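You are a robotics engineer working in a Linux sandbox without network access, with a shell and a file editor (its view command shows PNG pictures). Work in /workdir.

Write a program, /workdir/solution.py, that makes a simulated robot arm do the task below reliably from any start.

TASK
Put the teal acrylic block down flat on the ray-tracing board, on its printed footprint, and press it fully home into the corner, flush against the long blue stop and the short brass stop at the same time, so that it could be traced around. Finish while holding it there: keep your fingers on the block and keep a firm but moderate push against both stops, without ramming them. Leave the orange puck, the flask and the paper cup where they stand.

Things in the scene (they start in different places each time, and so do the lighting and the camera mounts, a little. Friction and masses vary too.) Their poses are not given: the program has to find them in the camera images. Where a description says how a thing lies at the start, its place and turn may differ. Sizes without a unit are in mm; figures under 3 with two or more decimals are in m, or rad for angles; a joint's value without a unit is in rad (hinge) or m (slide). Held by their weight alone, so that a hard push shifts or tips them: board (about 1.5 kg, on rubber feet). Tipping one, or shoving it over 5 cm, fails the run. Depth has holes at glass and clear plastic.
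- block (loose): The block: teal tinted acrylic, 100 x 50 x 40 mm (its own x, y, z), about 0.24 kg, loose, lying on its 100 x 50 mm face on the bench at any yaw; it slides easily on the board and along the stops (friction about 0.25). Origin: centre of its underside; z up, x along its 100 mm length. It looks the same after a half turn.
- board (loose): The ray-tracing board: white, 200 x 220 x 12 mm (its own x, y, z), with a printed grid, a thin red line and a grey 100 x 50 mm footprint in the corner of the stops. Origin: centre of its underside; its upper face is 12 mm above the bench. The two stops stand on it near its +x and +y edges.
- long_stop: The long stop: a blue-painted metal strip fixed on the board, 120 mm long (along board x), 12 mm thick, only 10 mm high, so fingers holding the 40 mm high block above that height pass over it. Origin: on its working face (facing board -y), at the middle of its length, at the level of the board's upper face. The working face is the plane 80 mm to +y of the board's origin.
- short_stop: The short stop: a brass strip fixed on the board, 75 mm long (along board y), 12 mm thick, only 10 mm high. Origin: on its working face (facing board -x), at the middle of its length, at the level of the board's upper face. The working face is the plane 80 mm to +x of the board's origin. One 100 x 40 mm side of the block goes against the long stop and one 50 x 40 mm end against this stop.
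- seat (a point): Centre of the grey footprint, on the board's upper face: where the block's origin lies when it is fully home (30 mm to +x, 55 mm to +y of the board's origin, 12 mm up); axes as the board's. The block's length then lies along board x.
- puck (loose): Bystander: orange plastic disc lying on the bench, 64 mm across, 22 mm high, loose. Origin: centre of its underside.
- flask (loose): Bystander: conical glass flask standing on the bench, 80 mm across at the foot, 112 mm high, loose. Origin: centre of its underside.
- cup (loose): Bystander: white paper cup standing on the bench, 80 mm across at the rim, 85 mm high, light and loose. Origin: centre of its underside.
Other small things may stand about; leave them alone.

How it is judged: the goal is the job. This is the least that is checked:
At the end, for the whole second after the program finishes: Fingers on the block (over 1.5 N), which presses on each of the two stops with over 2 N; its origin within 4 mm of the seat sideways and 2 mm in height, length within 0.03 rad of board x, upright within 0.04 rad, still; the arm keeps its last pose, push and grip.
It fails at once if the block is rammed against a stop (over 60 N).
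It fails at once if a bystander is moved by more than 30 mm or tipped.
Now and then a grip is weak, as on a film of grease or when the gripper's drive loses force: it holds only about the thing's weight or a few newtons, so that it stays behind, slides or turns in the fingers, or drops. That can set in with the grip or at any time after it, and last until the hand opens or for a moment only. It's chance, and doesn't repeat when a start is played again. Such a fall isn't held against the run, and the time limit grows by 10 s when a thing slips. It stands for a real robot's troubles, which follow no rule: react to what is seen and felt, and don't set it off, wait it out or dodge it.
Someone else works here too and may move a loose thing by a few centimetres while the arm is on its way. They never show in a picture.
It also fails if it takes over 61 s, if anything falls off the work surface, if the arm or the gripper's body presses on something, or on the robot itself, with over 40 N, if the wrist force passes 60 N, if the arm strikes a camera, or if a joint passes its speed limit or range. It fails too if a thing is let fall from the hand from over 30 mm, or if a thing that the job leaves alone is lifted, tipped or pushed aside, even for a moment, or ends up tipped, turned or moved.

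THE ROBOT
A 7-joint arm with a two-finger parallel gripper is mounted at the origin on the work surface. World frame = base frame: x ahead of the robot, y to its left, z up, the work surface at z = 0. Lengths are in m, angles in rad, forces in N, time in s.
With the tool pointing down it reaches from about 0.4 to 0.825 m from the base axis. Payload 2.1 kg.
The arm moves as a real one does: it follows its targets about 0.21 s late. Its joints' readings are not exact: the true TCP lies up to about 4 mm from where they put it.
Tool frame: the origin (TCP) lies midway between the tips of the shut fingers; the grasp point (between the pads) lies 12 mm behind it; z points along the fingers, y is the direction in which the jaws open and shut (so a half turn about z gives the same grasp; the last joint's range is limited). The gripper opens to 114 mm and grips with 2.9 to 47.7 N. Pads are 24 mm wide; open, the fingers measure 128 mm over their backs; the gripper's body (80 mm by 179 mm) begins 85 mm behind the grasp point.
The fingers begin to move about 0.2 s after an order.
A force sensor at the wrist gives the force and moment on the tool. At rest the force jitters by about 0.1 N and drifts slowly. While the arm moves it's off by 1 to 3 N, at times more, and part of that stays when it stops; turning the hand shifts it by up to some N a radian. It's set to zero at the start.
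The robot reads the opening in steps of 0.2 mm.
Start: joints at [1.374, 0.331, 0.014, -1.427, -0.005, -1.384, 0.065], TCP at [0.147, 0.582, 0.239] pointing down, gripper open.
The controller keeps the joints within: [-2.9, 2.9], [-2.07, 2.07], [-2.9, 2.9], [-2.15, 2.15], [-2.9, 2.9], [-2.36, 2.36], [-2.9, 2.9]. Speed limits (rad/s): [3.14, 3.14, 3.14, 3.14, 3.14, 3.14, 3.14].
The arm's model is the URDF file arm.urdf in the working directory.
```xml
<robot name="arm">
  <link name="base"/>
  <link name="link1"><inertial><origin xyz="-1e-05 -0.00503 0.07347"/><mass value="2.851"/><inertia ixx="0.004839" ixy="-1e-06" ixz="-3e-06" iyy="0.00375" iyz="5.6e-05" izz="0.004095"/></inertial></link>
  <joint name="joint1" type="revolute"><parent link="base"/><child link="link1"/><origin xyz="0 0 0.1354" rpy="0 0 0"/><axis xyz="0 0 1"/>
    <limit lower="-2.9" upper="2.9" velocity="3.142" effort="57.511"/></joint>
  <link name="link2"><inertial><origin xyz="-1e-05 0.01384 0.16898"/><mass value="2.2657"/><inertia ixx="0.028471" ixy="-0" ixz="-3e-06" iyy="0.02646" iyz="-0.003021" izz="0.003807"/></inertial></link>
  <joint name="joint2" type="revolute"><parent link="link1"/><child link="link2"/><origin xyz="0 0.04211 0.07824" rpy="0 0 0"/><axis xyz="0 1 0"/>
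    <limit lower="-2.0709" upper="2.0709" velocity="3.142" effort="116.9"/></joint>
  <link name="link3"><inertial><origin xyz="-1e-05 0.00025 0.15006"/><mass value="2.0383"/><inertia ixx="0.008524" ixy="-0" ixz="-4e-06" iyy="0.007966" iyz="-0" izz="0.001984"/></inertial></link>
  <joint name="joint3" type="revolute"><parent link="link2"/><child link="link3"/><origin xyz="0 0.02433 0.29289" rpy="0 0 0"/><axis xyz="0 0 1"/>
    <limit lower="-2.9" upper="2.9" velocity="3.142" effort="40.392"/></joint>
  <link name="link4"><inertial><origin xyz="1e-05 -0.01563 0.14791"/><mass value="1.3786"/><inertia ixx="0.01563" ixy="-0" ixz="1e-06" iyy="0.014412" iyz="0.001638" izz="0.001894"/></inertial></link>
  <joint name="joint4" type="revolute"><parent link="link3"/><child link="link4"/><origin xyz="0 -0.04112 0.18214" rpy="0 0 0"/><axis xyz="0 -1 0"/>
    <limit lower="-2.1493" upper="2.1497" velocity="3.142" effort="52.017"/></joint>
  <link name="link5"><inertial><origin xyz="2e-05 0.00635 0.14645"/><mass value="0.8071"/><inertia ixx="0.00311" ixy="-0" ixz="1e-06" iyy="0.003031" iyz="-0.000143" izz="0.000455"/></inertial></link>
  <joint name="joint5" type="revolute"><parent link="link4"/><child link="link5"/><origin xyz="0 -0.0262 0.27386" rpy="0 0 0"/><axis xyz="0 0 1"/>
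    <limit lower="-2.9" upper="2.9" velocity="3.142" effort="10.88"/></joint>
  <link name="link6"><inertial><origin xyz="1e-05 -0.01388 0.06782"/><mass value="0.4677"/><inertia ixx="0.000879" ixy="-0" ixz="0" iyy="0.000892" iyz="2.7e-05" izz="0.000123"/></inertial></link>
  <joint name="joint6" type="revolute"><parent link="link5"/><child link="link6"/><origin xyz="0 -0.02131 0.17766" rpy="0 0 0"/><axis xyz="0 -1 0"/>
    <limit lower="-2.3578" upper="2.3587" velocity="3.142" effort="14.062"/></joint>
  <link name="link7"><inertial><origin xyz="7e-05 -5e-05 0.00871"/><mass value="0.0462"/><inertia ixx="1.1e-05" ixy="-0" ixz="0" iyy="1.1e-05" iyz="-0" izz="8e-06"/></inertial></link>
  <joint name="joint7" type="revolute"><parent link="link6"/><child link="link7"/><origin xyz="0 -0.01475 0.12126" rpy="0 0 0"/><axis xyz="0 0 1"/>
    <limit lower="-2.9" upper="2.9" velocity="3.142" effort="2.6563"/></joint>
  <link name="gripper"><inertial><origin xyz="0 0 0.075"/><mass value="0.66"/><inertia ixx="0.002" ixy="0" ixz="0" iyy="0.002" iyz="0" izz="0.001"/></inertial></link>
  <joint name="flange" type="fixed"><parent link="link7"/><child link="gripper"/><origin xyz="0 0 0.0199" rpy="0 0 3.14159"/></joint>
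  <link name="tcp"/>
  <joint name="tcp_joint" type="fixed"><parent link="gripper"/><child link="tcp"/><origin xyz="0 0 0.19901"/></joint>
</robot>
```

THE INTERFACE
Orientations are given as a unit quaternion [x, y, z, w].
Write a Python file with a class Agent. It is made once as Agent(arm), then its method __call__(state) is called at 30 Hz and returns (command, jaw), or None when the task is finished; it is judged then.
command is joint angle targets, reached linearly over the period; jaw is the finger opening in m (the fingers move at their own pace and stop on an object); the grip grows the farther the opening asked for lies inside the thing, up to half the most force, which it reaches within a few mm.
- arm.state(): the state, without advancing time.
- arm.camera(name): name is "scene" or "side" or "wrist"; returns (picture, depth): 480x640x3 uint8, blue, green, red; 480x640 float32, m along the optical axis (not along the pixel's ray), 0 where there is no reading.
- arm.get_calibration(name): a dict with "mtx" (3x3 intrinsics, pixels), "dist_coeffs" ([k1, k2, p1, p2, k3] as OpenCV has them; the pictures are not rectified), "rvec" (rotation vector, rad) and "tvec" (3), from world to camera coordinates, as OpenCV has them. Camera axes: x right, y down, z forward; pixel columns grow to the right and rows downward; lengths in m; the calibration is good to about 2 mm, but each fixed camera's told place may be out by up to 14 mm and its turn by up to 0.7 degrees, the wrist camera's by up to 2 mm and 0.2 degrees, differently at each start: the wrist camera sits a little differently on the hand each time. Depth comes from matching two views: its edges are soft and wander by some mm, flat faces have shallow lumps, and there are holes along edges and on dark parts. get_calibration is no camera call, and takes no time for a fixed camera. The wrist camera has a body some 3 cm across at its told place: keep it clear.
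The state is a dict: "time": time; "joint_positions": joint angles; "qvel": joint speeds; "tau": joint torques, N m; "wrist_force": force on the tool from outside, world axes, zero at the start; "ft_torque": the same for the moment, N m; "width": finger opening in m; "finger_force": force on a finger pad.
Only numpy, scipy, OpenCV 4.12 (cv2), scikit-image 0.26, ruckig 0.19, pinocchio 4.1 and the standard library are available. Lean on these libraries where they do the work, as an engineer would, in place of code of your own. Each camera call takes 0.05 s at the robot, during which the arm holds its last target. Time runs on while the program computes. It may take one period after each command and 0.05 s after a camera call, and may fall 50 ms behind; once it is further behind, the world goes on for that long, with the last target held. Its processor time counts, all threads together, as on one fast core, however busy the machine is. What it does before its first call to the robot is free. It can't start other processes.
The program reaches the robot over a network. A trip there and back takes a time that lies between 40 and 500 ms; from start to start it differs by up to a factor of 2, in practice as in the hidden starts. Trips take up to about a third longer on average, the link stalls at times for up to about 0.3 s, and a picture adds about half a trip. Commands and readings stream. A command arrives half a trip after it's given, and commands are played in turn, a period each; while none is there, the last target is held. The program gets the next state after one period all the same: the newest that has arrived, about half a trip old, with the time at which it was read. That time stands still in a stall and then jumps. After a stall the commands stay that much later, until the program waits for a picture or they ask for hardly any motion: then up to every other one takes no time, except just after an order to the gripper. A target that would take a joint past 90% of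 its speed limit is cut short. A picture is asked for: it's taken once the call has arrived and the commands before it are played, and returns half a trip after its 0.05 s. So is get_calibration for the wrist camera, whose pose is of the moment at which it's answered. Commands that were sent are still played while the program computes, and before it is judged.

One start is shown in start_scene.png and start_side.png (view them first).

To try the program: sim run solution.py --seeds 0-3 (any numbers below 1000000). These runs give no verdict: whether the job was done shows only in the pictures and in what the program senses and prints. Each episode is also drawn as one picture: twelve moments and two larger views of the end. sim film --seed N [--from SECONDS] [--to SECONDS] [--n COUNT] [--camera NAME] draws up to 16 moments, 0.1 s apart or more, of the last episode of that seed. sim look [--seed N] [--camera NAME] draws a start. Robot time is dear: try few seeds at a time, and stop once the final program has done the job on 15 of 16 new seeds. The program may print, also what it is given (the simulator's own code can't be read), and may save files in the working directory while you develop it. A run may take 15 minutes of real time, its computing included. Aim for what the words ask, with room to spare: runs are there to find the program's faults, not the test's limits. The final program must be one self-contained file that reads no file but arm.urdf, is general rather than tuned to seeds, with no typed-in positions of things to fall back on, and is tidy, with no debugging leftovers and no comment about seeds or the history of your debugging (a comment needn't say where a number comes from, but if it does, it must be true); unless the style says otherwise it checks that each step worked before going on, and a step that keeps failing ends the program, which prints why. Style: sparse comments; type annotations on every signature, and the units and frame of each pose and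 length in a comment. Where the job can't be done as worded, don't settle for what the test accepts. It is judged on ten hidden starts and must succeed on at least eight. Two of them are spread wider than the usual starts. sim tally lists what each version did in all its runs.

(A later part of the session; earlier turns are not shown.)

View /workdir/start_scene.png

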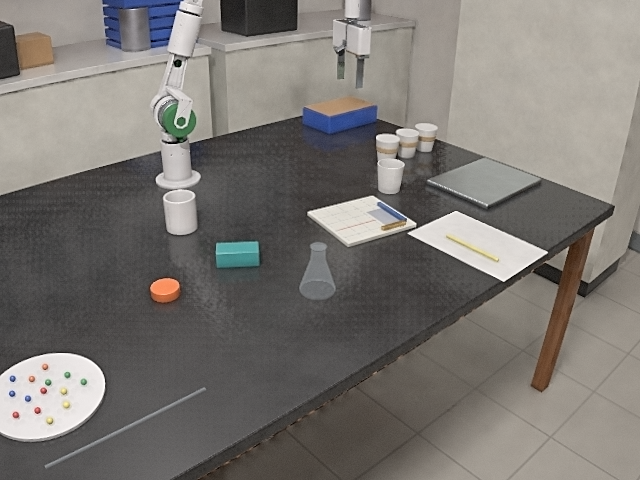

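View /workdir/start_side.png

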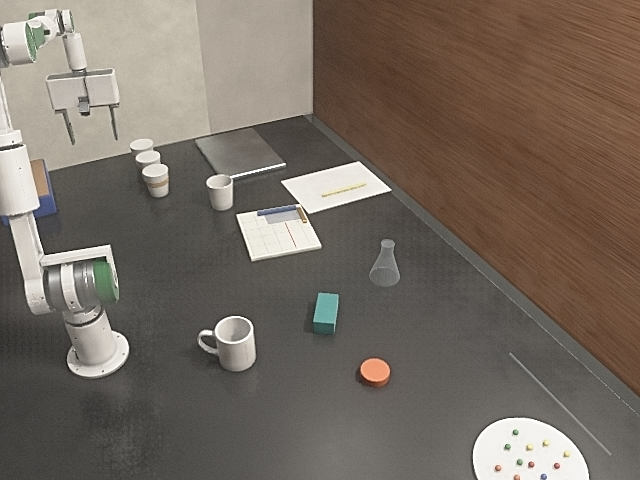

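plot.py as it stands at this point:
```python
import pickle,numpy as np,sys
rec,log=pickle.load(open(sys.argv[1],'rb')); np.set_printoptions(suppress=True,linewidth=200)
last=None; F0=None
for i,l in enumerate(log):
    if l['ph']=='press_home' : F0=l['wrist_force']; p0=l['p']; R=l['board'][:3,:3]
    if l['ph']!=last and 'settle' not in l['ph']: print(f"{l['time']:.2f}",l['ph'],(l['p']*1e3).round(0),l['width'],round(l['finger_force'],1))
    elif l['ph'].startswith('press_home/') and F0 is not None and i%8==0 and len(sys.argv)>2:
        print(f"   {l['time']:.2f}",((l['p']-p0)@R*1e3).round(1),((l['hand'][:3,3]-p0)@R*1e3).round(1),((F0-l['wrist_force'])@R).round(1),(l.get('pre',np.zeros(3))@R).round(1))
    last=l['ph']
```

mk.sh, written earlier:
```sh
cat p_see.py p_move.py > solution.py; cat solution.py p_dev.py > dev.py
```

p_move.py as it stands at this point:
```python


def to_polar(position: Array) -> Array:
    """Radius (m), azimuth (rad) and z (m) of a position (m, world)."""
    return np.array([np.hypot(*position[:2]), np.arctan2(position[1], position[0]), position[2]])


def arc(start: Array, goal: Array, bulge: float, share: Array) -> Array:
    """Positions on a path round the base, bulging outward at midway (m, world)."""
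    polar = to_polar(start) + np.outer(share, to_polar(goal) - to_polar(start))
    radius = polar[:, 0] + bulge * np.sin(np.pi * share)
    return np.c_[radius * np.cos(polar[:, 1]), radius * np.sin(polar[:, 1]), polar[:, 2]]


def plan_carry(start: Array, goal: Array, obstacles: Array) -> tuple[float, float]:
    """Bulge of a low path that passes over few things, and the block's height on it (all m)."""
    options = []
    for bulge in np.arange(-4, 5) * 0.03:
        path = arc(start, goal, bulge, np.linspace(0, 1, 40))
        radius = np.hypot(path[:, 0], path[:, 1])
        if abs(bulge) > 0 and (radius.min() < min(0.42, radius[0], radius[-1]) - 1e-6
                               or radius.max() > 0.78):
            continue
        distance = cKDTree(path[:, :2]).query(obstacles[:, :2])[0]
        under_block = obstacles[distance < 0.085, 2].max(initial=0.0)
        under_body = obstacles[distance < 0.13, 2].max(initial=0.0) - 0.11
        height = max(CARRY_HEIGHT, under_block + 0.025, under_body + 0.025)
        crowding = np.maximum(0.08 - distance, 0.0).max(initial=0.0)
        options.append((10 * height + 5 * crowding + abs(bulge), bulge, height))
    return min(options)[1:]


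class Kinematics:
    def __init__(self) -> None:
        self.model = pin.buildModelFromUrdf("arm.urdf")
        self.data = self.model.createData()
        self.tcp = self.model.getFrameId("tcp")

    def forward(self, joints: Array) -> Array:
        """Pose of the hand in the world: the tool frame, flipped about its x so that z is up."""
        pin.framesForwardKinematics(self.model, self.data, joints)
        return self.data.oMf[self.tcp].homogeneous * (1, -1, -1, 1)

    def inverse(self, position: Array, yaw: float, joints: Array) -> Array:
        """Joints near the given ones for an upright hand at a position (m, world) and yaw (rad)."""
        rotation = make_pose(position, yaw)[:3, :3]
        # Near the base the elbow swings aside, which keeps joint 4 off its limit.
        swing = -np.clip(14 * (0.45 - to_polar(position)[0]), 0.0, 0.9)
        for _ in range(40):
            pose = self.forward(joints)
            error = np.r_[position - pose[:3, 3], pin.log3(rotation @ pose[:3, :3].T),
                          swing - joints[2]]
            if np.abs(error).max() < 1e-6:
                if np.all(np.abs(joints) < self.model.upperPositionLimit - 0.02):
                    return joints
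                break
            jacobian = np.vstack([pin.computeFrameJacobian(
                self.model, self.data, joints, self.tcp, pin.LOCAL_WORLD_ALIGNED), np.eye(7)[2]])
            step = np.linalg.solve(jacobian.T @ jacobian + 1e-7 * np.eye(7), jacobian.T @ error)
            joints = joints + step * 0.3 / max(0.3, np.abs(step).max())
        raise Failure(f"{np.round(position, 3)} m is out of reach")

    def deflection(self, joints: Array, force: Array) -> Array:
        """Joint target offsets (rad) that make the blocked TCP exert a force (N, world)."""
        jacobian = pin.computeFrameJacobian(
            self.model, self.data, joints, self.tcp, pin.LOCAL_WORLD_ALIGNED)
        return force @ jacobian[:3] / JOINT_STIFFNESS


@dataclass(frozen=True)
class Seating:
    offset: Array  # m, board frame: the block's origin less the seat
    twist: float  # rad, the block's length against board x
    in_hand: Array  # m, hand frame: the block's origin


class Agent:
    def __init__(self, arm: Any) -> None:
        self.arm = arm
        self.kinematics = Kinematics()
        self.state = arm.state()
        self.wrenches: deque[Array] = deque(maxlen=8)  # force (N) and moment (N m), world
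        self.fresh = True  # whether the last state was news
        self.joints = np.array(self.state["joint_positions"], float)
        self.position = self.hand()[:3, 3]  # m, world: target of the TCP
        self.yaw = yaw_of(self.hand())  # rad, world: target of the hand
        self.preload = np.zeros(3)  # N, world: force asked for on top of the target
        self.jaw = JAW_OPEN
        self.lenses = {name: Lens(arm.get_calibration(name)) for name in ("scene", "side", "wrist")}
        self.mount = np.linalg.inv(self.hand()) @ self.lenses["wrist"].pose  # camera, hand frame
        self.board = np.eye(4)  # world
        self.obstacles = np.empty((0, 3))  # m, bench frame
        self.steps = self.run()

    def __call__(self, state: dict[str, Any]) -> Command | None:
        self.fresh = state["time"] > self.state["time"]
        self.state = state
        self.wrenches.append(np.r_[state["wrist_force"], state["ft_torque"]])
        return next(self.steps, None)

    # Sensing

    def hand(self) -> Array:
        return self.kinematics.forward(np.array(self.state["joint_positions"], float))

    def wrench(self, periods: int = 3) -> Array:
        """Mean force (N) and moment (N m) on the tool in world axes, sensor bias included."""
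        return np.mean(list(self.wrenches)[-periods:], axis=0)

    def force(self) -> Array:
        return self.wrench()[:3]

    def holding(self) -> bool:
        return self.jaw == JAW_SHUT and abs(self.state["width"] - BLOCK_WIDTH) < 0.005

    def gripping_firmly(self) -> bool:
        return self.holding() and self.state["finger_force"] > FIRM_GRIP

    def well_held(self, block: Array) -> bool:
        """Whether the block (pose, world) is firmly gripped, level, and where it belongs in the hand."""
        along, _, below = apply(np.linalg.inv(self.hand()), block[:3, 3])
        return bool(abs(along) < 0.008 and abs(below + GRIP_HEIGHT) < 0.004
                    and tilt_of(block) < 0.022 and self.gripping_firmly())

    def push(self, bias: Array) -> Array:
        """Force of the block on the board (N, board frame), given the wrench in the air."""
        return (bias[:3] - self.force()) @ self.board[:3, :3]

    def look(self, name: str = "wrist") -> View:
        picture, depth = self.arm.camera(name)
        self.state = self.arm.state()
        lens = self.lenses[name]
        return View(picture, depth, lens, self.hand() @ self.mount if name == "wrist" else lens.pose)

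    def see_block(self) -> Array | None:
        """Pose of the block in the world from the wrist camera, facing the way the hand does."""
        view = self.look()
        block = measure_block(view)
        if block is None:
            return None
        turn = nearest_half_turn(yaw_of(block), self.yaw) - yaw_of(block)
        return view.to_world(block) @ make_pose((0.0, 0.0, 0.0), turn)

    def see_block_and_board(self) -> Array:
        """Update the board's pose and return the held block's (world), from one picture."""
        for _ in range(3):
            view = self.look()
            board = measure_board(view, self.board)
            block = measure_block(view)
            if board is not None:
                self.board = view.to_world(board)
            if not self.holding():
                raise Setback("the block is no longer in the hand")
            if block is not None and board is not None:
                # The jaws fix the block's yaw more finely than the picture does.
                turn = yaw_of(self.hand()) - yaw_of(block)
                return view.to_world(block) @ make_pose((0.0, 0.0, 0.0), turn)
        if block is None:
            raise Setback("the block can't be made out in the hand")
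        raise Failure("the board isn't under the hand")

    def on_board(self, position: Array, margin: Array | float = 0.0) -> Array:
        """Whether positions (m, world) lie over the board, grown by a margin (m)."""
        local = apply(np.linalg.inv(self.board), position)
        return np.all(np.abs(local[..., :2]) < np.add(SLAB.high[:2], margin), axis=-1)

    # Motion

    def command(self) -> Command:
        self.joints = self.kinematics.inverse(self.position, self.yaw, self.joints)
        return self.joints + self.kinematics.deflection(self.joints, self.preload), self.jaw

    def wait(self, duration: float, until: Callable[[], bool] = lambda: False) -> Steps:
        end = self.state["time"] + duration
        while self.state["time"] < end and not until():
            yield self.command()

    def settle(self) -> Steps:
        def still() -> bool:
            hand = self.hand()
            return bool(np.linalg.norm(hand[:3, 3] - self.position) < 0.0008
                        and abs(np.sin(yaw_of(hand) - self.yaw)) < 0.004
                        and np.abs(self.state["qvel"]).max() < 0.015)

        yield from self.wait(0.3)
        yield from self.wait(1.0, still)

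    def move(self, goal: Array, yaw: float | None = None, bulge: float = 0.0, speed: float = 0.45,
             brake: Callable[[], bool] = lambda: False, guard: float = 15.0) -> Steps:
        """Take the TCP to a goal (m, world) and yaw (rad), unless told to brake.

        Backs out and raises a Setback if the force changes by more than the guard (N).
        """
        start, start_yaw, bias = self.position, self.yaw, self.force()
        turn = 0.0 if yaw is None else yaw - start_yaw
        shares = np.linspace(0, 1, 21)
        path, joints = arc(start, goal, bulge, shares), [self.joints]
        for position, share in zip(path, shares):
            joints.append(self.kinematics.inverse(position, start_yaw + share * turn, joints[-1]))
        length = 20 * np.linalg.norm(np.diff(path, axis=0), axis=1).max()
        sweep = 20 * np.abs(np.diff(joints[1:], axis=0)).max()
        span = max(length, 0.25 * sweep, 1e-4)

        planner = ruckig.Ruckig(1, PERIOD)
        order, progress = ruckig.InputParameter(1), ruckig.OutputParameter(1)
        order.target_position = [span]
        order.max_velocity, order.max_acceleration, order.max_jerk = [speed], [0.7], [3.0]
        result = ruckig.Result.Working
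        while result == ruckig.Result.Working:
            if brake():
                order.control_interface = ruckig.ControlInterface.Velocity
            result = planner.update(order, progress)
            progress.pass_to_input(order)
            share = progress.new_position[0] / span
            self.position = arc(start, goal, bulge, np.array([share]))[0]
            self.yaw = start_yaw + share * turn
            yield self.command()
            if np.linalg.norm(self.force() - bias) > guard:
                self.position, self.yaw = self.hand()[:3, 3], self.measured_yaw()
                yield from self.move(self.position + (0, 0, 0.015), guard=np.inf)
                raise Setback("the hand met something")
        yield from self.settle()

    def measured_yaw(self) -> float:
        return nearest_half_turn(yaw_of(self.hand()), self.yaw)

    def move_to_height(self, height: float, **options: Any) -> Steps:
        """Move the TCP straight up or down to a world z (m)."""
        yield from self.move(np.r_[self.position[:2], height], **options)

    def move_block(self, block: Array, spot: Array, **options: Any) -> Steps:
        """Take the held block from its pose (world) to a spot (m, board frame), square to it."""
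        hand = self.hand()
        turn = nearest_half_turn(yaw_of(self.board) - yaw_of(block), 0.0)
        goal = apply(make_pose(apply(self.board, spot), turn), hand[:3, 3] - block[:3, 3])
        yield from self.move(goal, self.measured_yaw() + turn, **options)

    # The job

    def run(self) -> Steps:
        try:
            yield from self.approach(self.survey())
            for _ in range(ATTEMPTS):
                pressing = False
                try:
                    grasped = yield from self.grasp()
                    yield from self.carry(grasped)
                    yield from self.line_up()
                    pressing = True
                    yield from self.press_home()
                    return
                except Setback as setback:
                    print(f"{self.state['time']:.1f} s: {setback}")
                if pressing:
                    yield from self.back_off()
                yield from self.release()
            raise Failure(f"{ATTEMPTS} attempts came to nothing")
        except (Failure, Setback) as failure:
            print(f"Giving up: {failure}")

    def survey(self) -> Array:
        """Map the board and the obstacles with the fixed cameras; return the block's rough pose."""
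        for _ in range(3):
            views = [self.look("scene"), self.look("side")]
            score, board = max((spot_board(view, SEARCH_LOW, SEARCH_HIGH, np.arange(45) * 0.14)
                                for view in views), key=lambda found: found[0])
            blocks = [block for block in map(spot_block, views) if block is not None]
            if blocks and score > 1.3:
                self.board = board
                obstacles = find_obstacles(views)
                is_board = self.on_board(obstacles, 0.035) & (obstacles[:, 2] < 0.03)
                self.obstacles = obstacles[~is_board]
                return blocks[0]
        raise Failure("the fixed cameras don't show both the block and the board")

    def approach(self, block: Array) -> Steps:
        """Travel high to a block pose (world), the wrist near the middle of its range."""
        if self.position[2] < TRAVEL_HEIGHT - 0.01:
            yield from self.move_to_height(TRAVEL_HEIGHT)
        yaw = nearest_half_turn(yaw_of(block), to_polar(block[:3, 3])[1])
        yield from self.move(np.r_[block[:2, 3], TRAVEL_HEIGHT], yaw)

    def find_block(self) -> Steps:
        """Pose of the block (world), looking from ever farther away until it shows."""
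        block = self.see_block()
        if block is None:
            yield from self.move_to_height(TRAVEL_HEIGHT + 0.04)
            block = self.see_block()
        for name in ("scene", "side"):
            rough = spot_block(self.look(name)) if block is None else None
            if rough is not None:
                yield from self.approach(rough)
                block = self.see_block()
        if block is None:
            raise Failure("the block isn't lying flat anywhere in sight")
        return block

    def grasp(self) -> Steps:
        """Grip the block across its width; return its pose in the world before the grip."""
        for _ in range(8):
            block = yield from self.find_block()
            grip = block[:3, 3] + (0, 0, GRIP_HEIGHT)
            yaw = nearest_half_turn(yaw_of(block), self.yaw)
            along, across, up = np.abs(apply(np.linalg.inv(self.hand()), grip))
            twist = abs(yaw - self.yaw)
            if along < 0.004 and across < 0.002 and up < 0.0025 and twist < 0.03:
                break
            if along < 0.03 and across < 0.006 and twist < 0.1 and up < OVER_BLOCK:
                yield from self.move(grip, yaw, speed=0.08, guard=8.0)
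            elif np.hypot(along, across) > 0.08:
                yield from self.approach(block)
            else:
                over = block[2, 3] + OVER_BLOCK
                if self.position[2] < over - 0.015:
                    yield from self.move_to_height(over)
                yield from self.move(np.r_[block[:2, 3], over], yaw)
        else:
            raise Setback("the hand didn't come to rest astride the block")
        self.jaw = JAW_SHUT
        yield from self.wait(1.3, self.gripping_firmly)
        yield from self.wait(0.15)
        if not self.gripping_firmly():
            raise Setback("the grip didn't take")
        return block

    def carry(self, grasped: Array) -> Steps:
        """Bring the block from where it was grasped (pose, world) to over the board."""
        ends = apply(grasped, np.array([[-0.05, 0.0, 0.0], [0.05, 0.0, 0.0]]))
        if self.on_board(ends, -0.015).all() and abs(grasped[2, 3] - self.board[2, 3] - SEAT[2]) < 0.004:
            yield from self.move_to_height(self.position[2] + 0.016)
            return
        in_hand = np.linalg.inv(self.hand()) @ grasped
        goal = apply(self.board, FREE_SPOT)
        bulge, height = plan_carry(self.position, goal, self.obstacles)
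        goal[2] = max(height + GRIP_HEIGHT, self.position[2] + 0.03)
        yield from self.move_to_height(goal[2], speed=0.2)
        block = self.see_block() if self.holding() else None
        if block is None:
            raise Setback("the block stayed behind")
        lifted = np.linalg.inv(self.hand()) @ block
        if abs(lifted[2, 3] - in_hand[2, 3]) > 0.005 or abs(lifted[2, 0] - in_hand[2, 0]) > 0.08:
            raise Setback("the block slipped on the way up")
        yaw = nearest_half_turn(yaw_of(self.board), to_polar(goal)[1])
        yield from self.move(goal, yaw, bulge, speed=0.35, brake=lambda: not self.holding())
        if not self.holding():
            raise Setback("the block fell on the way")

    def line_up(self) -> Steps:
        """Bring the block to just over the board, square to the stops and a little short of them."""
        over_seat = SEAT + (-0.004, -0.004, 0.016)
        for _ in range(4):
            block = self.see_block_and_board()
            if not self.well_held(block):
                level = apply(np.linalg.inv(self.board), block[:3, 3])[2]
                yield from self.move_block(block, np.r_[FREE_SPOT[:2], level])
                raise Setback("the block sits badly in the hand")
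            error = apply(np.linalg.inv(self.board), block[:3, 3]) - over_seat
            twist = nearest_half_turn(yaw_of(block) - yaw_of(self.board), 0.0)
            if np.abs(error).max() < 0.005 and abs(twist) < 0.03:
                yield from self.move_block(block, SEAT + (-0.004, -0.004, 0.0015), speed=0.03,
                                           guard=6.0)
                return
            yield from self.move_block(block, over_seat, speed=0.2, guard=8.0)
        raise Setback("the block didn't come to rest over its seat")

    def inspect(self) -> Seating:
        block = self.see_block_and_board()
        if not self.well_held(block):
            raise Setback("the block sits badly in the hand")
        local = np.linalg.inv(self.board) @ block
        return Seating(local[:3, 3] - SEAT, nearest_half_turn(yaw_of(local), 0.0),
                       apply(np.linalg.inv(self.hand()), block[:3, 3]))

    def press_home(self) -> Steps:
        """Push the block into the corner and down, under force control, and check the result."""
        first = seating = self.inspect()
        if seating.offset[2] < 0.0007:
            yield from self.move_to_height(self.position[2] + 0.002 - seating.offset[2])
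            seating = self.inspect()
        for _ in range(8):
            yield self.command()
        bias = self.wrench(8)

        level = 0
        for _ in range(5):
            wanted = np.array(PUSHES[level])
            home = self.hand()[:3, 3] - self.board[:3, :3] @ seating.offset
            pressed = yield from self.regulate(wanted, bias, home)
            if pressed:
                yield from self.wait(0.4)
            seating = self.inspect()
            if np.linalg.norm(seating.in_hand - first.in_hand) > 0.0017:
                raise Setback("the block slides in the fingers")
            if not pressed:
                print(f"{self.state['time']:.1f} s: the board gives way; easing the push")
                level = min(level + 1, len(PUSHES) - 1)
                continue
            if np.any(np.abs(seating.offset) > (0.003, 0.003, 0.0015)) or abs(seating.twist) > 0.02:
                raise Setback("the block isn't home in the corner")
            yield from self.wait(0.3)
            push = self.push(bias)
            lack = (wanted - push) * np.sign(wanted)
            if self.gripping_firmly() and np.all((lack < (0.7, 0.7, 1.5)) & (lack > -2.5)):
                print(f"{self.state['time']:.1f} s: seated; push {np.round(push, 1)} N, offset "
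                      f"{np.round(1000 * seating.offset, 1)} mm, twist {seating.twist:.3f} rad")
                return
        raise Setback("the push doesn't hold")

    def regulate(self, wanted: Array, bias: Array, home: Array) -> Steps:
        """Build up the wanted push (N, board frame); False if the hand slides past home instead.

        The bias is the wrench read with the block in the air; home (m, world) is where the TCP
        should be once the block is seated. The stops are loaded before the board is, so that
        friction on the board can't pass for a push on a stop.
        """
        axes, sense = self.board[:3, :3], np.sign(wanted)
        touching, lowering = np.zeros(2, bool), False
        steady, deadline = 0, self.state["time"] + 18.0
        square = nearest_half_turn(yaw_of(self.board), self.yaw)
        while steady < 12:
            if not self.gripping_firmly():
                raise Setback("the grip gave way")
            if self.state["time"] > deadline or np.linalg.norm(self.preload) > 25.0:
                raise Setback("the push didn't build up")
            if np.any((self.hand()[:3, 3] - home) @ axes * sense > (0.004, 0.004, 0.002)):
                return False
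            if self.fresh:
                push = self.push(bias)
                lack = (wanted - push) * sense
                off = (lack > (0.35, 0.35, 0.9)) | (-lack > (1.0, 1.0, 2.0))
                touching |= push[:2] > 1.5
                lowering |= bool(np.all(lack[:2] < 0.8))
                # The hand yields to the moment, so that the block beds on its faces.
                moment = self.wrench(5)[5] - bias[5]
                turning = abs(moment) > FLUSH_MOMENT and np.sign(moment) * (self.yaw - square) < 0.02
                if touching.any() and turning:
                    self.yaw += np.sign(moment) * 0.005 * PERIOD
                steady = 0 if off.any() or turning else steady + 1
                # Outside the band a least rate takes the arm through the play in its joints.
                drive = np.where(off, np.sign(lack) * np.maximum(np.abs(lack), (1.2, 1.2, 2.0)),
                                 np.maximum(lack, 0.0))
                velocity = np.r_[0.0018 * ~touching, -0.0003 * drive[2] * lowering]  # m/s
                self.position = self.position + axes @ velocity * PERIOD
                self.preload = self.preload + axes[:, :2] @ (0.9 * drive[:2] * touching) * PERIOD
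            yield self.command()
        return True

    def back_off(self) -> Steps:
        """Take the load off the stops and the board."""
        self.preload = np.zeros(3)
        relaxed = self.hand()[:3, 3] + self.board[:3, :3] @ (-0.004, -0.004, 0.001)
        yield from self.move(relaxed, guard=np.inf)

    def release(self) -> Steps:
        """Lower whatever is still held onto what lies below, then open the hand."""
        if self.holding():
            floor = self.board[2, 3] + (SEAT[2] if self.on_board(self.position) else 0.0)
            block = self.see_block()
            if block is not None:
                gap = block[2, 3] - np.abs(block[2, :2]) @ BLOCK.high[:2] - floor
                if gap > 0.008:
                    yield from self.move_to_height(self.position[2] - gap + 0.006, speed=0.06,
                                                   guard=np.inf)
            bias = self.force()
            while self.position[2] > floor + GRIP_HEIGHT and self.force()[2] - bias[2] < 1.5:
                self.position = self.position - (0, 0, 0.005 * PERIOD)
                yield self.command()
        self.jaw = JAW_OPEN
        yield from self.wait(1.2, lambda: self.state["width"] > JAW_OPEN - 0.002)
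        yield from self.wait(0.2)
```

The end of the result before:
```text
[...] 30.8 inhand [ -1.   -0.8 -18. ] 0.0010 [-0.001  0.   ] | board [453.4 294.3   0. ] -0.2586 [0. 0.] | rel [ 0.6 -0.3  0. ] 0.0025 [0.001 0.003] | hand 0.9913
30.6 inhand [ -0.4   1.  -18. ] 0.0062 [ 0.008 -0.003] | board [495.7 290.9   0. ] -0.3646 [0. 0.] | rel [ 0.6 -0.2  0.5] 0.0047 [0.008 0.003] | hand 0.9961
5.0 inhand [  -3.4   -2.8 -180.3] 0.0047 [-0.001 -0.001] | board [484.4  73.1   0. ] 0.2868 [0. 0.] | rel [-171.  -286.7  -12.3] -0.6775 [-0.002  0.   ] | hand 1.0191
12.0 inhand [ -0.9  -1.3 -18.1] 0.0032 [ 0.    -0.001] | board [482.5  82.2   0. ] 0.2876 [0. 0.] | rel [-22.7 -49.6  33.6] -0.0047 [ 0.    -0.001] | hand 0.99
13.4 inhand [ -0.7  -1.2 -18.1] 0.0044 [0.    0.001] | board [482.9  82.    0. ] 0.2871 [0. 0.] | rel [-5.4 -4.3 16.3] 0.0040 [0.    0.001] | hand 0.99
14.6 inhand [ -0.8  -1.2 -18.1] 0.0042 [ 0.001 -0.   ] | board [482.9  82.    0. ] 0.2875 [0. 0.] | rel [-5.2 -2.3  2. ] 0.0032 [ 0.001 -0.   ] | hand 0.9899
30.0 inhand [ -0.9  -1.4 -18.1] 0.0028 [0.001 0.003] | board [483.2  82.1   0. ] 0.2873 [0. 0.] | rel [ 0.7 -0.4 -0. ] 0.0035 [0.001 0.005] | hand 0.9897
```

```bash
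cd /workdir; python3 - <<'E'
s=open('p_move.py').read()
s=s.replace("        yield from self.move(goal, self.measured_yaw() + turn, **options)","        yield from self.move(goal, self.measured_yaw() + turn, brake=lambda: not self.holding(),\n                             **options)")
open('p_move.py','w').write(s)
E
sh mk.sh; sed -i 's/s.extra<90/s.extra<2/' p_dev.py; sh mk.sh
cat > inj.py <<'E'
_B=Agent
class Agent(_B):
    def __call__(s,st):
        c=super().__call__(st)
        if c is None: return c
        d=np.linalg.norm(s.position[:2]-s.board[:2,3])
        if not hasattr(s,'td') and s.holding() and d<DIST: s.td=st['time']; print('inject',s.td,s.position)
        if hasattr(s,'td') and st['time']<s.td+.17: return c[0],.056
        return c
E
(cat dev.py; echo DIST=.33; cat inj.py) > d1.py; (cat dev.py; echo DIST=.2; cat inj.py) > d2.py
sed 's/yaw = nearest_half_turn(yaw_of(self.board), to_polar(goal)\[1\])/yaw = nearest_half_turn(yaw_of(self.board), to_polar(goal)[1]+2.5)/; s/14 \* (0.45 - /14 * (0.56 - /' dev.py > d3.py
sim run d1.py --seeds 16; sim run d2.py --seeds 17-18; sim run d3.py --seeds 15
```

```text
seed 16: ran (39.87 s, 1.12 s of it while the program computed)
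  peaks (forces smoothed over 0.04 s; joint_speed as a share of its limit): {'wrist_N': 7.79, 'joint_speed': 0.33}; upsets: ['block was moved 20 mm at 3.7 s']
  printed:
    inject 11.2667 [ 0.59634983 -0.09100159  0.07331868]
    12.9 s: the block fell on the way
    38.5 s: seated; push [ 5.   4.7 -5. ] N, offset [ 0.9 -0.1  0.1] mm, twist 0.002 rad
    data/run_025.pkl
seed 16 drawn, picture: /workdir/pics/film_41_16.png
1 run
seed 17: ran (39.53 s, 1.02 s of it while the program computed)
  peaks (forces smoothed over 0.04 s; joint_speed as a share of its limit): {'wrist_N': 7.49, 'joint_speed': 0.24}
  printed:
    inject 10.6583 [ 0.5303997  -0.06616459  0.063     ]
    12.0 s: the block fell on the way
    38.1 s: seated; push [ 5.   3.9 -5.2] N, offset [ 0.7  0.3 -0.1] mm, twist 0.002 rad
    data/run_026.pkl
seed 18: ran (42.48 s, 1.07 s of it while the program computed)
  peaks (forces smoothed over 0.04 s; joint_speed as a share of its limit): {'wrist_N': 7.62, 'joint_speed': 0.37}; upsets: ['block was moved 35 mm at 3.9 s']
  printed:
    inject 10.9833 [0.57127094 0.03397288 0.063     ]
    12.4 s: the block fell on the way
    21.5 s: the block stayed behind
    41.1 s: seated; push [ 5.   4.9 -5.2] N, offset [ 0.6 -0.  -0.2] mm, twist 0.003 rad
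    data/run_027.pkl
seed 17 drawn, picture: /workdir/pics/film_43_17.png
seed 18 drawn, picture: /workdir/pics/film_43_18.png
2 run
seed 15: ran (27.01 s, 0.96 s of it while the program computed)
  peaks (forces smoothed over 0.04 s; joint_speed as a share of its limit): {'wrist_N': 7.07, 'joint_speed': 0.44}
  printed:
    25.6 s: seated; push [ 4.9  5.  -4.8] N, offset [-0.9  0.6  0. ] mm, twist -0.000 rad
    data/run_028.pkl
seed 15 drawn, picture: /workdir/pics/film_44_15.png
1 run
```

View /workdir/pics/film_43_18.png

```bash
cd /workdir; python3 plot.py data/run_027.pkl; sed -n '/^def to_polar/,$p' solution.py; awk 'length>100{print FILENAME": "FNR": "length}' solution.py
```

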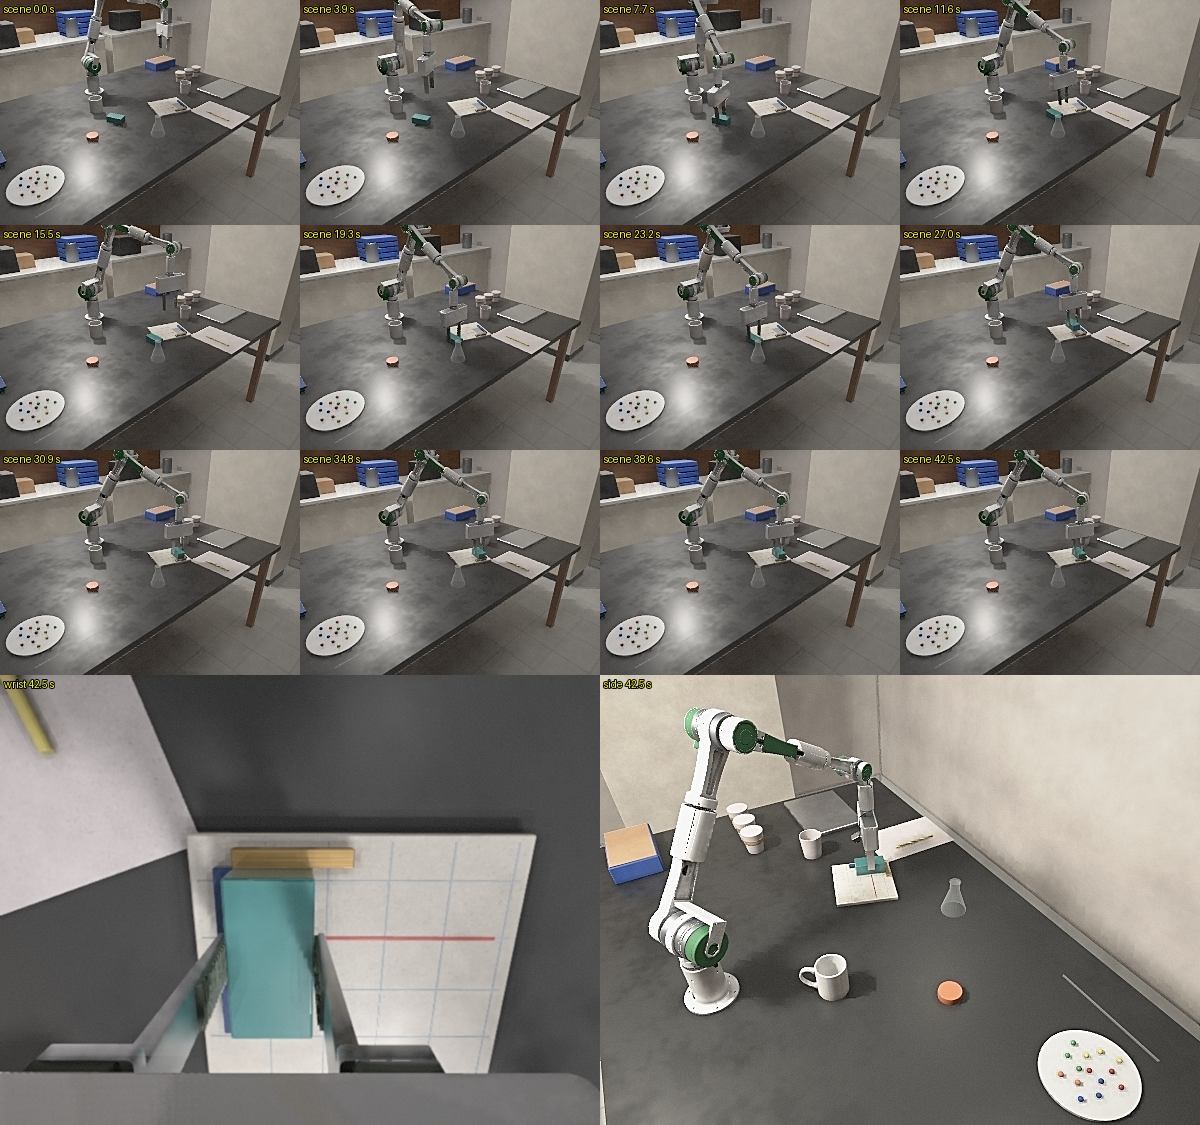

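```text
0.15 approach/move [144. 583. 238.] 0.113471 0.0
4.95 grasp/move [ 491. -123.  180.] 0.071997 0.0
6.53 grasp/move [ 506. -117.   75.] 0.071997 0.0
8.07 grasp/wait [ 507. -116.   18.] 0.071997 0.0
8.84 carry/move_to_height/move [ 507. -116.   18.] 0.049862 23.8
9.97 carry/move [ 507. -116.   63.] 0.049862 23.8
12.38 release/wait [586. 234.  63.] 0.040076 0.0
13.15 grasp/approach/move_to_height/move [586. 234.  63.] 0.071997 0.0
14.79 grasp/approach/move [586. 234. 180.] 0.071997 0.0
16.39 grasp/move [593.  63. 180.] 0.071997 0.0
18.02 grasp/move [593.  62.  75.] 0.071997 0.0
19.56 grasp/wait [593.  63.  17.] 0.071997 0.0
20.33 carry/move_to_height/move [593.  63.  17.] 0.049862 23.8
21.53 release/wait [593.  63.  63.] 0.040076 0.0
22.30 grasp/move [593.  63.  63.] 0.071997 0.0
23.64 grasp/wait [594.  62.  18.] 0.071997 0.0
24.42 carry/move_to_height/move [594.  62.  18.] 0.049862 23.8
25.58 carry/move [594.  62.  63.] 0.049862 23.8
27.39 line_up/move_block/move [586. 234.  63.] 0.049862 23.8
28.72 line_up/move_block/move [598. 265.  49.] 0.049862 23.9
29.93 press_home [598. 265.  34.] 0.049862 23.9
30.43 press_home/regulate [598. 265.  34.] 0.049862 23.8
40.26 press_home/wait [606. 268.  32.] 0.049862 23.9
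41.09 press_home/AFTER [606. 268.  32.] 0.049862 23.9
def to_polar(position: Array) -> Array:
    """Radius (m), azimuth (rad) and z (m) of a position (m, world)."""
    return np.array([np.hypot(*position[:2]), np.arctan2(position[1], position[0]), position[2]])


def arc(start: Array, goal: Array, bulge: float, share: Array) -> Array:
    """Positions on a path round the base, bulging outward at midway (m, world)."""
    polar = to_polar(start) + np.outer(share, to_polar(goal) - to_polar(start))
    radius = polar[:, 0] + bulge * np.sin(np.pi * share)
    return np.c_[radius * np.cos(polar[:, 1]), radius * np.sin(polar[:, 1]), polar[:, 2]]


def plan_carry(start: Array, goal: Array, obstacles: Array) -> tuple[float, float]:
    """Bulge of a low path that passes over few things, and the block's height on it (all m)."""
    options = []
    for bulge in np.arange(-4, 5) * 0.03:
        path = arc(start, goal, bulge, np.linspace(0, 1, 40))
        radius = np.hypot(path[:, 0], path[:, 1])
        if abs(bulge) > 0 and (radius.min() < min(0.42, radius[0], radius[-1]) - 1e-6
                               or radius.max() > 0.78):
            continue
        distance = cKDTree(path[:, :2]).query(obstacles[:, :2])[0]
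        under_block = obstacles[distance < 0.085, 2].max(initial=0.0)
        under_body = obstacles[distance < 0.13, 2].max(initial=0.0) - 0.11
        height = max(CARRY_HEIGHT, under_block + 0.025, under_body + 0.025)
        crowding = np.maximum(0.08 - distance, 0.0).max(initial=0.0)
        options.append((10 * height + 5 * crowding + abs(bulge), bulge, height))
    return min(options)[1:]


class Kinematics:
    def __init__(self) -> None:
        self.model = pin.buildModelFromUrdf("arm.urdf")
        self.data = self.model.createData()
        self.tcp = self.model.getFrameId("tcp")

    def forward(self, joints: Array) -> Array:
        """Pose of the hand in the world: the tool frame, flipped about its x so that z is up."""
        pin.framesForwardKinematics(self.model, self.data, joints)
        return self.data.oMf[self.tcp].homogeneous * (1, -1, -1, 1)

    def inverse(self, position: Array, yaw: float, joints: Array) -> Array:
        """Joints near the given ones for an upright hand at a position (m, world) and yaw (rad)."""
        rotation = make_pose(position, yaw)[:3, :3]
        # Near the base the elbow swings aside, which keeps joint 4 off its limit.
        swing = -np.clip(14 * (0.45 - to_polar(position)[0]), 0.0, 0.9)
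        for _ in range(40):
            pose = self.forward(joints)
            error = np.r_[position - pose[:3, 3], pin.log3(rotation @ pose[:3, :3].T),
                          swing - joints[2]]
            if np.abs(error).max() < 1e-6:
                if np.all(np.abs(joints) < self.model.upperPositionLimit - 0.02):
                    return joints
                break
            jacobian = np.vstack([pin.computeFrameJacobian(
                self.model, self.data, joints, self.tcp, pin.LOCAL_WORLD_ALIGNED), np.eye(7)[2]])
            step = np.linalg.solve(jacobian.T @ jacobian + 1e-7 * np.eye(7), jacobian.T @ error)
            joints = joints + step * 0.3 / max(0.3, np.abs(step).max())
        raise Failure(f"{np.round(position, 3)} m is out of reach")

    def deflection(self, joints: Array, force: Array) -> Array:
        """Joint target offsets (rad) that make the blocked TCP exert a force (N, world)."""
        jacobian = pin.computeFrameJacobian(
            self.model, self.data, joints, self.tcp, pin.LOCAL_WORLD_ALIGNED)
        return force @ jacobian[:3] / JOINT_STIFFNESS


@dataclass(frozen=True)
class Seating:
    offset: Array  # m, board frame: the block's origin less the seat
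    twist: float  # rad, the block's length against board x
    in_hand: Array  # m, hand frame: the block's origin


class Agent:
    def __init__(self, arm: Any) -> None:
        self.arm = arm
        self.kinematics = Kinematics()
        self.state = arm.state()
        self.wrenches: deque[Array] = deque(maxlen=8)  # force (N) and moment (N m), world
        self.fresh = True  # whether the last state was news
        self.joints = np.array(self.state["joint_positions"], float)
        self.position = self.hand()[:3, 3]  # m, world: target of the TCP
        self.yaw = yaw_of(self.hand())  # rad, world: target of the hand
        self.preload = np.zeros(3)  # N, world: force asked for on top of the target
        self.jaw = JAW_OPEN
        self.lenses = {name: Lens(arm.get_calibration(name)) for name in ("scene", "side", "wrist")}
        self.mount = np.linalg.inv(self.hand()) @ self.lenses["wrist"].pose  # camera, hand frame
        self.board = np.eye(4)  # world
        self.obstacles = np.empty((0, 3))  # m, bench frame
        self.steps = self.run()

    def __call__(self, state: dict[str, Any]) -> Command | None:
        self.fresh = state["time"] > self.state["time"]
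        self.state = state
        self.wrenches.append(np.r_[state["wrist_force"], state["ft_torque"]])
        return next(self.steps, None)

    # Sensing

    def hand(self) -> Array:
        return self.kinematics.forward(np.array(self.state["joint_positions"], float))

    def wrench(self, periods: int = 3) -> Array:
        """Mean force (N) and moment (N m) on the tool in world axes, sensor bias included."""
        return np.mean(list(self.wrenches)[-periods:], axis=0)

    def force(self) -> Array:
        return self.wrench()[:3]

    def holding(self) -> bool:
        return self.jaw == JAW_SHUT and abs(self.state["width"] - BLOCK_WIDTH) < 0.005

    def gripping_firmly(self) -> bool:
        return self.holding() and self.state["finger_force"] > FIRM_GRIP

    def well_held(self, block: Array) -> bool:
        """Whether the block (pose, world) is firmly gripped, level, and where it belongs in the hand."""
        along, _, below = apply(np.linalg.inv(self.hand()), block[:3, 3])
        return bool(abs(along) < 0.008 and abs(below + GRIP_HEIGHT) < 0.004
                    and tilt_of(block) < 0.022 and self.gripping_firmly())

    def push(self, bias: Array) -> Array:
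        """Force of the block on the board (N, board frame), given the wrench in the air."""
        return (bias[:3] - self.force()) @ self.board[:3, :3]

    def look(self, name: str = "wrist") -> View:
        picture, depth = self.arm.camera(name)
        self.state = self.arm.state()
        lens = self.lenses[name]
        return View(picture, depth, lens, self.hand() @ self.mount if name == "wrist" else lens.pose)

    def see_block(self) -> Array | None:
        """Pose of the block in the world from the wrist camera, facing the way the hand does."""
        view = self.look()
        block = measure_block(view)
        if block is None:
            return None
        turn = nearest_half_turn(yaw_of(block), self.yaw) - yaw_of(block)
        return view.to_world(block) @ make_pose((0.0, 0.0, 0.0), turn)

    def see_block_and_board(self) -> Array:
        """Update the board's pose and return the held block's (world), from one picture."""
        for _ in range(3):
            view = self.look()
            board = measure_board(view, self.board)
            block = measure_block(view)
            if board is not None:
                self.board = view.to_world(board)
            if not self.holding():
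                raise Setback("the block is no longer in the hand")
            if block is not None and board is not None:
                # The jaws fix the block's yaw more finely than the picture does.
                turn = yaw_of(self.hand()) - yaw_of(block)
                return view.to_world(block) @ make_pose((0.0, 0.0, 0.0), turn)
        if block is None:
            raise Setback("the block can't be made out in the hand")
        raise Failure("the board isn't under the hand")

    def on_board(self, position: Array, margin: Array | float = 0.0) -> Array:
        """Whether positions (m, world) lie over the board, grown by a margin (m)."""
        local = apply(np.linalg.inv(self.board), position)
        return np.all(np.abs(local[..., :2]) < np.add(SLAB.high[:2], margin), axis=-1)

    # Motion

    def command(self) -> Command:
        self.joints = self.kinematics.inverse(self.position, self.yaw, self.joints)
        return self.joints + self.kinematics.deflection(self.joints, self.preload), self.jaw

    def wait(self, duration: float, until: Callable[[], bool] = lambda: False) -> Steps:
        end = self.state["time"] + duration
        while self.state["time"] < end and not until():
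            yield self.command()

    def settle(self) -> Steps:
        def still() -> bool:
            hand = self.hand()
            return bool(np.linalg.norm(hand[:3, 3] - self.position) < 0.0008
                        and abs(np.sin(yaw_of(hand) - self.yaw)) < 0.004
                        and np.abs(self.state["qvel"]).max() < 0.015)

        yield from self.wait(0.3)
        yield from self.wait(1.0, still)

    def move(self, goal: Array, yaw: float | None = None, bulge: float = 0.0, speed: float = 0.45,
             brake: Callable[[], bool] = lambda: False, guard: float = 15.0) -> Steps:
        """Take the TCP to a goal (m, world) and yaw (rad), unless told to brake.

        Backs out and raises a Setback if the force changes by more than the guard (N).
        """
        start, start_yaw, bias = self.position, self.yaw, self.force()
        turn = 0.0 if yaw is None else yaw - start_yaw
        shares = np.linspace(0, 1, 21)
        path, joints = arc(start, goal, bulge, shares), [self.joints]
        for position, share in zip(path, shares):
            joints.append(self.kinematics.inverse(position, start_yaw + share * turn, joints[-1]))
        length = 20 * np.linalg.norm(np.diff(path, axis=0), axis=1).max()
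        sweep = 20 * np.abs(np.diff(joints[1:], axis=0)).max()
        span = max(length, 0.25 * sweep, 1e-4)

        planner = ruckig.Ruckig(1, PERIOD)
        order, progress = ruckig.InputParameter(1), ruckig.OutputParameter(1)
        order.target_position = [span]
        order.max_velocity, order.max_acceleration, order.max_jerk = [speed], [0.7], [3.0]
        result = ruckig.Result.Working
        while result == ruckig.Result.Working:
            if brake():
                order.control_interface = ruckig.ControlInterface.Velocity
            result = planner.update(order, progress)
            progress.pass_to_input(order)
            share = progress.new_position[0] / span
            self.position = arc(start, goal, bulge, np.array([share]))[0]
            self.yaw = start_yaw + share * turn
            yield self.command()
            if np.linalg.norm(self.force() - bias) > guard:
                self.position, self.yaw = self.hand()[:3, 3], self.measured_yaw()
                yield from self.move(self.position + (0, 0, 0.015), guard=np.inf)
                raise Setback("the hand met something")
        yield from self.settle()

    def measured_yaw(self) -> float:
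        return nearest_half_turn(yaw_of(self.hand()), self.yaw)

    def move_to_height(self, height: float, **options: Any) -> Steps:
        """Move the TCP straight up or down to a world z (m)."""
        yield from self.move(np.r_[self.position[:2], height], **options)

    def move_block(self, block: Array, spot: Array, **options: Any) -> Steps:
        """Take the held block from its pose (world) to a spot (m, board frame), square to it."""
        hand = self.hand()
        turn = nearest_half_turn(yaw_of(self.board) - yaw_of(block), 0.0)
        goal = apply(make_pose(apply(self.board, spot), turn), hand[:3, 3] - block[:3, 3])
        yield from self.move(goal, self.measured_yaw() + turn, brake=lambda: not self.holding(),
                             **options)

    # The job

    def run(self) -> Steps:
        try:
            yield from self.approach(self.survey())
            for _ in range(ATTEMPTS):
                pressing = False
                try:
                    grasped = yield from self.grasp()
                    yield from self.carry(grasped)
                    yield from self.line_up()
                    pressing = True
                    yield from self.press_home()
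                    return
                except Setback as setback:
                    print(f"{self.state['time']:.1f} s: {setback}")
                if pressing:
                    yield from self.back_off()
                yield from self.release()
            raise Failure(f"{ATTEMPTS} attempts came to nothing")
        except (Failure, Setback) as failure:
            print(f"Giving up: {failure}")

    def survey(self) -> Array:
        """Map the board and the obstacles with the fixed cameras; return the block's rough pose."""
        for _ in range(3):
            views = [self.look("scene"), self.look("side")]
            score, board = max((spot_board(view, SEARCH_LOW, SEARCH_HIGH, np.arange(45) * 0.14)
                                for view in views), key=lambda found: found[0])
            blocks = [block for block in map(spot_block, views) if block is not None]
            if blocks and score > 1.3:
                self.board = board
                obstacles = find_obstacles(views)
                is_board = self.on_board(obstacles, 0.035) & (obstacles[:, 2] < 0.03)
                self.obstacles = obstacles[~is_board]
                return blocks[0]
        raise Failure("the fixed cameras don't show both the block and the board")

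    def approach(self, block: Array) -> Steps:
        """Travel high to a block pose (world), the wrist near the middle of its range."""
        if self.position[2] < TRAVEL_HEIGHT - 0.01:
            yield from self.move_to_height(TRAVEL_HEIGHT)
        yaw = nearest_half_turn(yaw_of(block), to_polar(block[:3, 3])[1])
        yield from self.move(np.r_[block[:2, 3], TRAVEL_HEIGHT], yaw)

    def find_block(self) -> Steps:
        """Pose of the block (world), looking from ever farther away until it shows."""
        block = self.see_block()
        if block is None:
            yield from self.move_to_height(TRAVEL_HEIGHT + 0.04)
            block = self.see_block()
        for name in ("scene", "side"):
            rough = spot_block(self.look(name)) if block is None else None
            if rough is not None:
                yield from self.approach(rough)
                block = self.see_block()
        if block is None:
            raise Failure("the block isn't lying flat anywhere in sight")
        return block

    def grasp(self) -> Steps:
        """Grip the block across its width; return its pose in the world before the grip."""
        for _ in range(8):
            block = yield from self.find_block()
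            grip = block[:3, 3] + (0, 0, GRIP_HEIGHT)
            yaw = nearest_half_turn(yaw_of(block), self.yaw)
            along, across, up = np.abs(apply(np.linalg.inv(self.hand()), grip))
            twist = abs(yaw - self.yaw)
            if along < 0.004 and across < 0.002 and up < 0.0025 and twist < 0.03:
                break
            if along < 0.03 and across < 0.006 and twist < 0.1 and up < OVER_BLOCK:
                yield from self.move(grip, yaw, speed=0.08, guard=8.0)
            elif np.hypot(along, across) > 0.08:
                yield from self.approach(block)
            else:
                over = block[2, 3] + OVER_BLOCK
                if self.position[2] < over - 0.015:
                    yield from self.move_to_height(over)
                yield from self.move(np.r_[block[:2, 3], over], yaw)
        else:
            raise Setback("the hand didn't come to rest astride the block")
        self.jaw = JAW_SHUT
        yield from self.wait(1.3, self.gripping_firmly)
        yield from self.wait(0.15)
        if not self.gripping_firmly():
            raise Setback("the grip didn't take")
        return block

    def carry(self, grasped: Array) -> Steps:
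        """Bring the block from where it was grasped (pose, world) to over the board."""
        ends = apply(grasped, np.array([[-0.05, 0.0, 0.0], [0.05, 0.0, 0.0]]))
        if self.on_board(ends, -0.015).all() and abs(grasped[2, 3] - self.board[2, 3] - SEAT[2]) < 0.004:
            yield from self.move_to_height(self.position[2] + 0.016)
            return
        in_hand = np.linalg.inv(self.hand()) @ grasped
        goal = apply(self.board, FREE_SPOT)
        bulge, height = plan_carry(self.position, goal, self.obstacles)
        goal[2] = max(height + GRIP_HEIGHT, self.position[2] + 0.03)
        yield from self.move_to_height(goal[2], speed=0.2)
        block = self.see_block() if self.holding() else None
        if block is None:
            raise Setback("the block stayed behind")
        lifted = np.linalg.inv(self.hand()) @ block
        if abs(lifted[2, 3] - in_hand[2, 3]) > 0.005 or abs(lifted[2, 0] - in_hand[2, 0]) > 0.08:
            raise Setback("the block slipped on the way up")
        yaw = nearest_half_turn(yaw_of(self.board), to_polar(goal)[1])
        yield from self.move(goal, yaw, bulge, speed=0.35, brake=lambda: not self.holding())
        if not self.holding():
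            raise Setback("the block fell on the way")

    def line_up(self) -> Steps:
        """Bring the block to just over the board, square to the stops and a little short of them."""
        over_seat = SEAT + (-0.004, -0.004, 0.016)
        for _ in range(4):
            block = self.see_block_and_board()
            if not self.well_held(block):
                level = apply(np.linalg.inv(self.board), block[:3, 3])[2]
                yield from self.move_block(block, np.r_[FREE_SPOT[:2], level])
                raise Setback("the block sits badly in the hand")
            error = apply(np.linalg.inv(self.board), block[:3, 3]) - over_seat
            twist = nearest_half_turn(yaw_of(block) - yaw_of(self.board), 0.0)
            if np.abs(error).max() < 0.005 and abs(twist) < 0.03:
                yield from self.move_block(block, SEAT + (-0.004, -0.004, 0.0015), speed=0.03,
                                           guard=6.0)
                return
            yield from self.move_block(block, over_seat, speed=0.2, guard=8.0)
        raise Setback("the block didn't come to rest over its seat")

    def inspect(self) -> Seating:
        block = self.see_block_and_board()
        if not self.well_held(block):
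            raise Setback("the block sits badly in the hand")
        local = np.linalg.inv(self.board) @ block
        return Seating(local[:3, 3] - SEAT, nearest_half_turn(yaw_of(local), 0.0),
                       apply(np.linalg.inv(self.hand()), block[:3, 3]))

    def press_home(self) -> Steps:
        """Push the block into the corner and down, under force control, and check the result."""
        first = seating = self.inspect()
        if seating.offset[2] < 0.0007:
            yield from self.move_to_height(self.position[2] + 0.002 - seating.offset[2])
            seating = self.inspect()
        for _ in range(8):
            yield self.command()
        bias = self.wrench(8)

        level = 0
        for _ in range(5):
            wanted = np.array(PUSHES[level])
            home = self.hand()[:3, 3] - self.board[:3, :3] @ seating.offset
            pressed = yield from self.regulate(wanted, bias, home)
            if pressed:
                yield from self.wait(0.4)
            seating = self.inspect()
            if np.linalg.norm(seating.in_hand - first.in_hand) > 0.0017:
                raise Setback("the block slides in the fingers")
            if not pressed:
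                print(f"{self.state['time']:.1f} s: the board gives way; easing the push")
                level = min(level + 1, len(PUSHES) - 1)
                continue
            if np.any(np.abs(seating.offset) > (0.003, 0.003, 0.0015)) or abs(seating.twist) > 0.02:
                raise Setback("the block isn't home in the corner")
            yield from self.wait(0.3)
            push = self.push(bias)
            lack = (wanted - push) * np.sign(wanted)
            if self.gripping_firmly() and np.all((lack < (0.7, 0.7, 1.5)) & (lack > -2.5)):
                print(f"{self.state['time']:.1f} s: seated; push {np.round(push, 1)} N, offset "
                      f"{np.round(1000 * seating.offset, 1)} mm, twist {seating.twist:.3f} rad")
                return
        raise Setback("the push doesn't hold")

    def regulate(self, wanted: Array, bias: Array, home: Array) -> Steps:
        """Build up the wanted push (N, board frame); False if the hand slides past home instead.

        The bias is the wrench read with the block in the air; home (m, world) is where the TCP
        should be once the block is seated. The stops are loaded before the board is, so that
        friction on the board can't pass for a push on a stop.
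        """
        axes, sense = self.board[:3, :3], np.sign(wanted)
        touching, lowering = np.zeros(2, bool), False
        steady, deadline = 0, self.state["time"] + 18.0
        square = nearest_half_turn(yaw_of(self.board), self.yaw)
        while steady < 12:
            if not self.gripping_firmly():
                raise Setback("the grip gave way")
            if self.state["time"] > deadline or np.linalg.norm(self.preload) > 25.0:
                raise Setback("the push didn't build up")
            if np.any((self.hand()[:3, 3] - home) @ axes * sense > (0.004, 0.004, 0.002)):
                return False
            if self.fresh:
                push = self.push(bias)
                lack = (wanted - push) * sense
                off = (lack > (0.35, 0.35, 0.9)) | (-lack > (1.0, 1.0, 2.0))
                touching |= push[:2] > 1.5
                lowering |= bool(np.all(lack[:2] < 0.8))
                # The hand yields to the moment, so that the block beds on its faces.
                moment = self.wrench(5)[5] - bias[5]
                turning = abs(moment) > FLUSH_MOMENT and np.sign(moment) * (self.yaw - square) < 0.02
                if touching.any() and turning:
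                    self.yaw += np.sign(moment) * 0.005 * PERIOD
                steady = 0 if off.any() or turning else steady + 1
                # Outside the band a least rate takes the arm through the play in its joints.
                drive = np.where(off, np.sign(lack) * np.maximum(np.abs(lack), (1.2, 1.2, 2.0)),
                                 np.maximum(lack, 0.0))
                velocity = np.r_[0.0018 * ~touching, -0.0003 * drive[2] * lowering]  # m/s
                self.position = self.position + axes @ velocity * PERIOD
                self.preload = self.preload + axes[:, :2] @ (0.9 * drive[:2] * touching) * PERIOD
            yield self.command()
        return True

    def back_off(self) -> Steps:
        """Take the load off the stops and the board."""
        self.preload = np.zeros(3)
        relaxed = self.hand()[:3, 3] + self.board[:3, :3] @ (-0.004, -0.004, 0.001)
        yield from self.move(relaxed, guard=np.inf)

    def release(self) -> Steps:
        """Lower whatever is still held onto what lies below, then open the hand."""
        if self.holding():
            floor = self.board[2, 3] + (SEAT[2] if self.on_board(self.position) else 0.0)
            block = self.see_block()
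            if block is not None:
                gap = block[2, 3] - np.abs(block[2, :2]) @ BLOCK.high[:2] - floor
                if gap > 0.008:
                    yield from self.move_to_height(self.position[2] - gap + 0.006, speed=0.06,
                                                   guard=np.inf)
            bias = self.force()
            while self.position[2] > floor + GRIP_HEIGHT and self.force()[2] - bias[2] < 1.5:
                self.position = self.position - (0, 0, 0.005 * PERIOD)
                yield self.command()
        self.jaw = JAW_OPEN
        yield from self.wait(1.2, lambda: self.state["width"] > JAW_OPEN - 0.002)
        yield from self.wait(0.2)
solution.py: 241: 103
solution.py: 309: 102
solution.py: 456: 105
solution.py: 469: 101
solution.py: 666: 105
solution.py: 686: 101
solution.py: 772: 101
```

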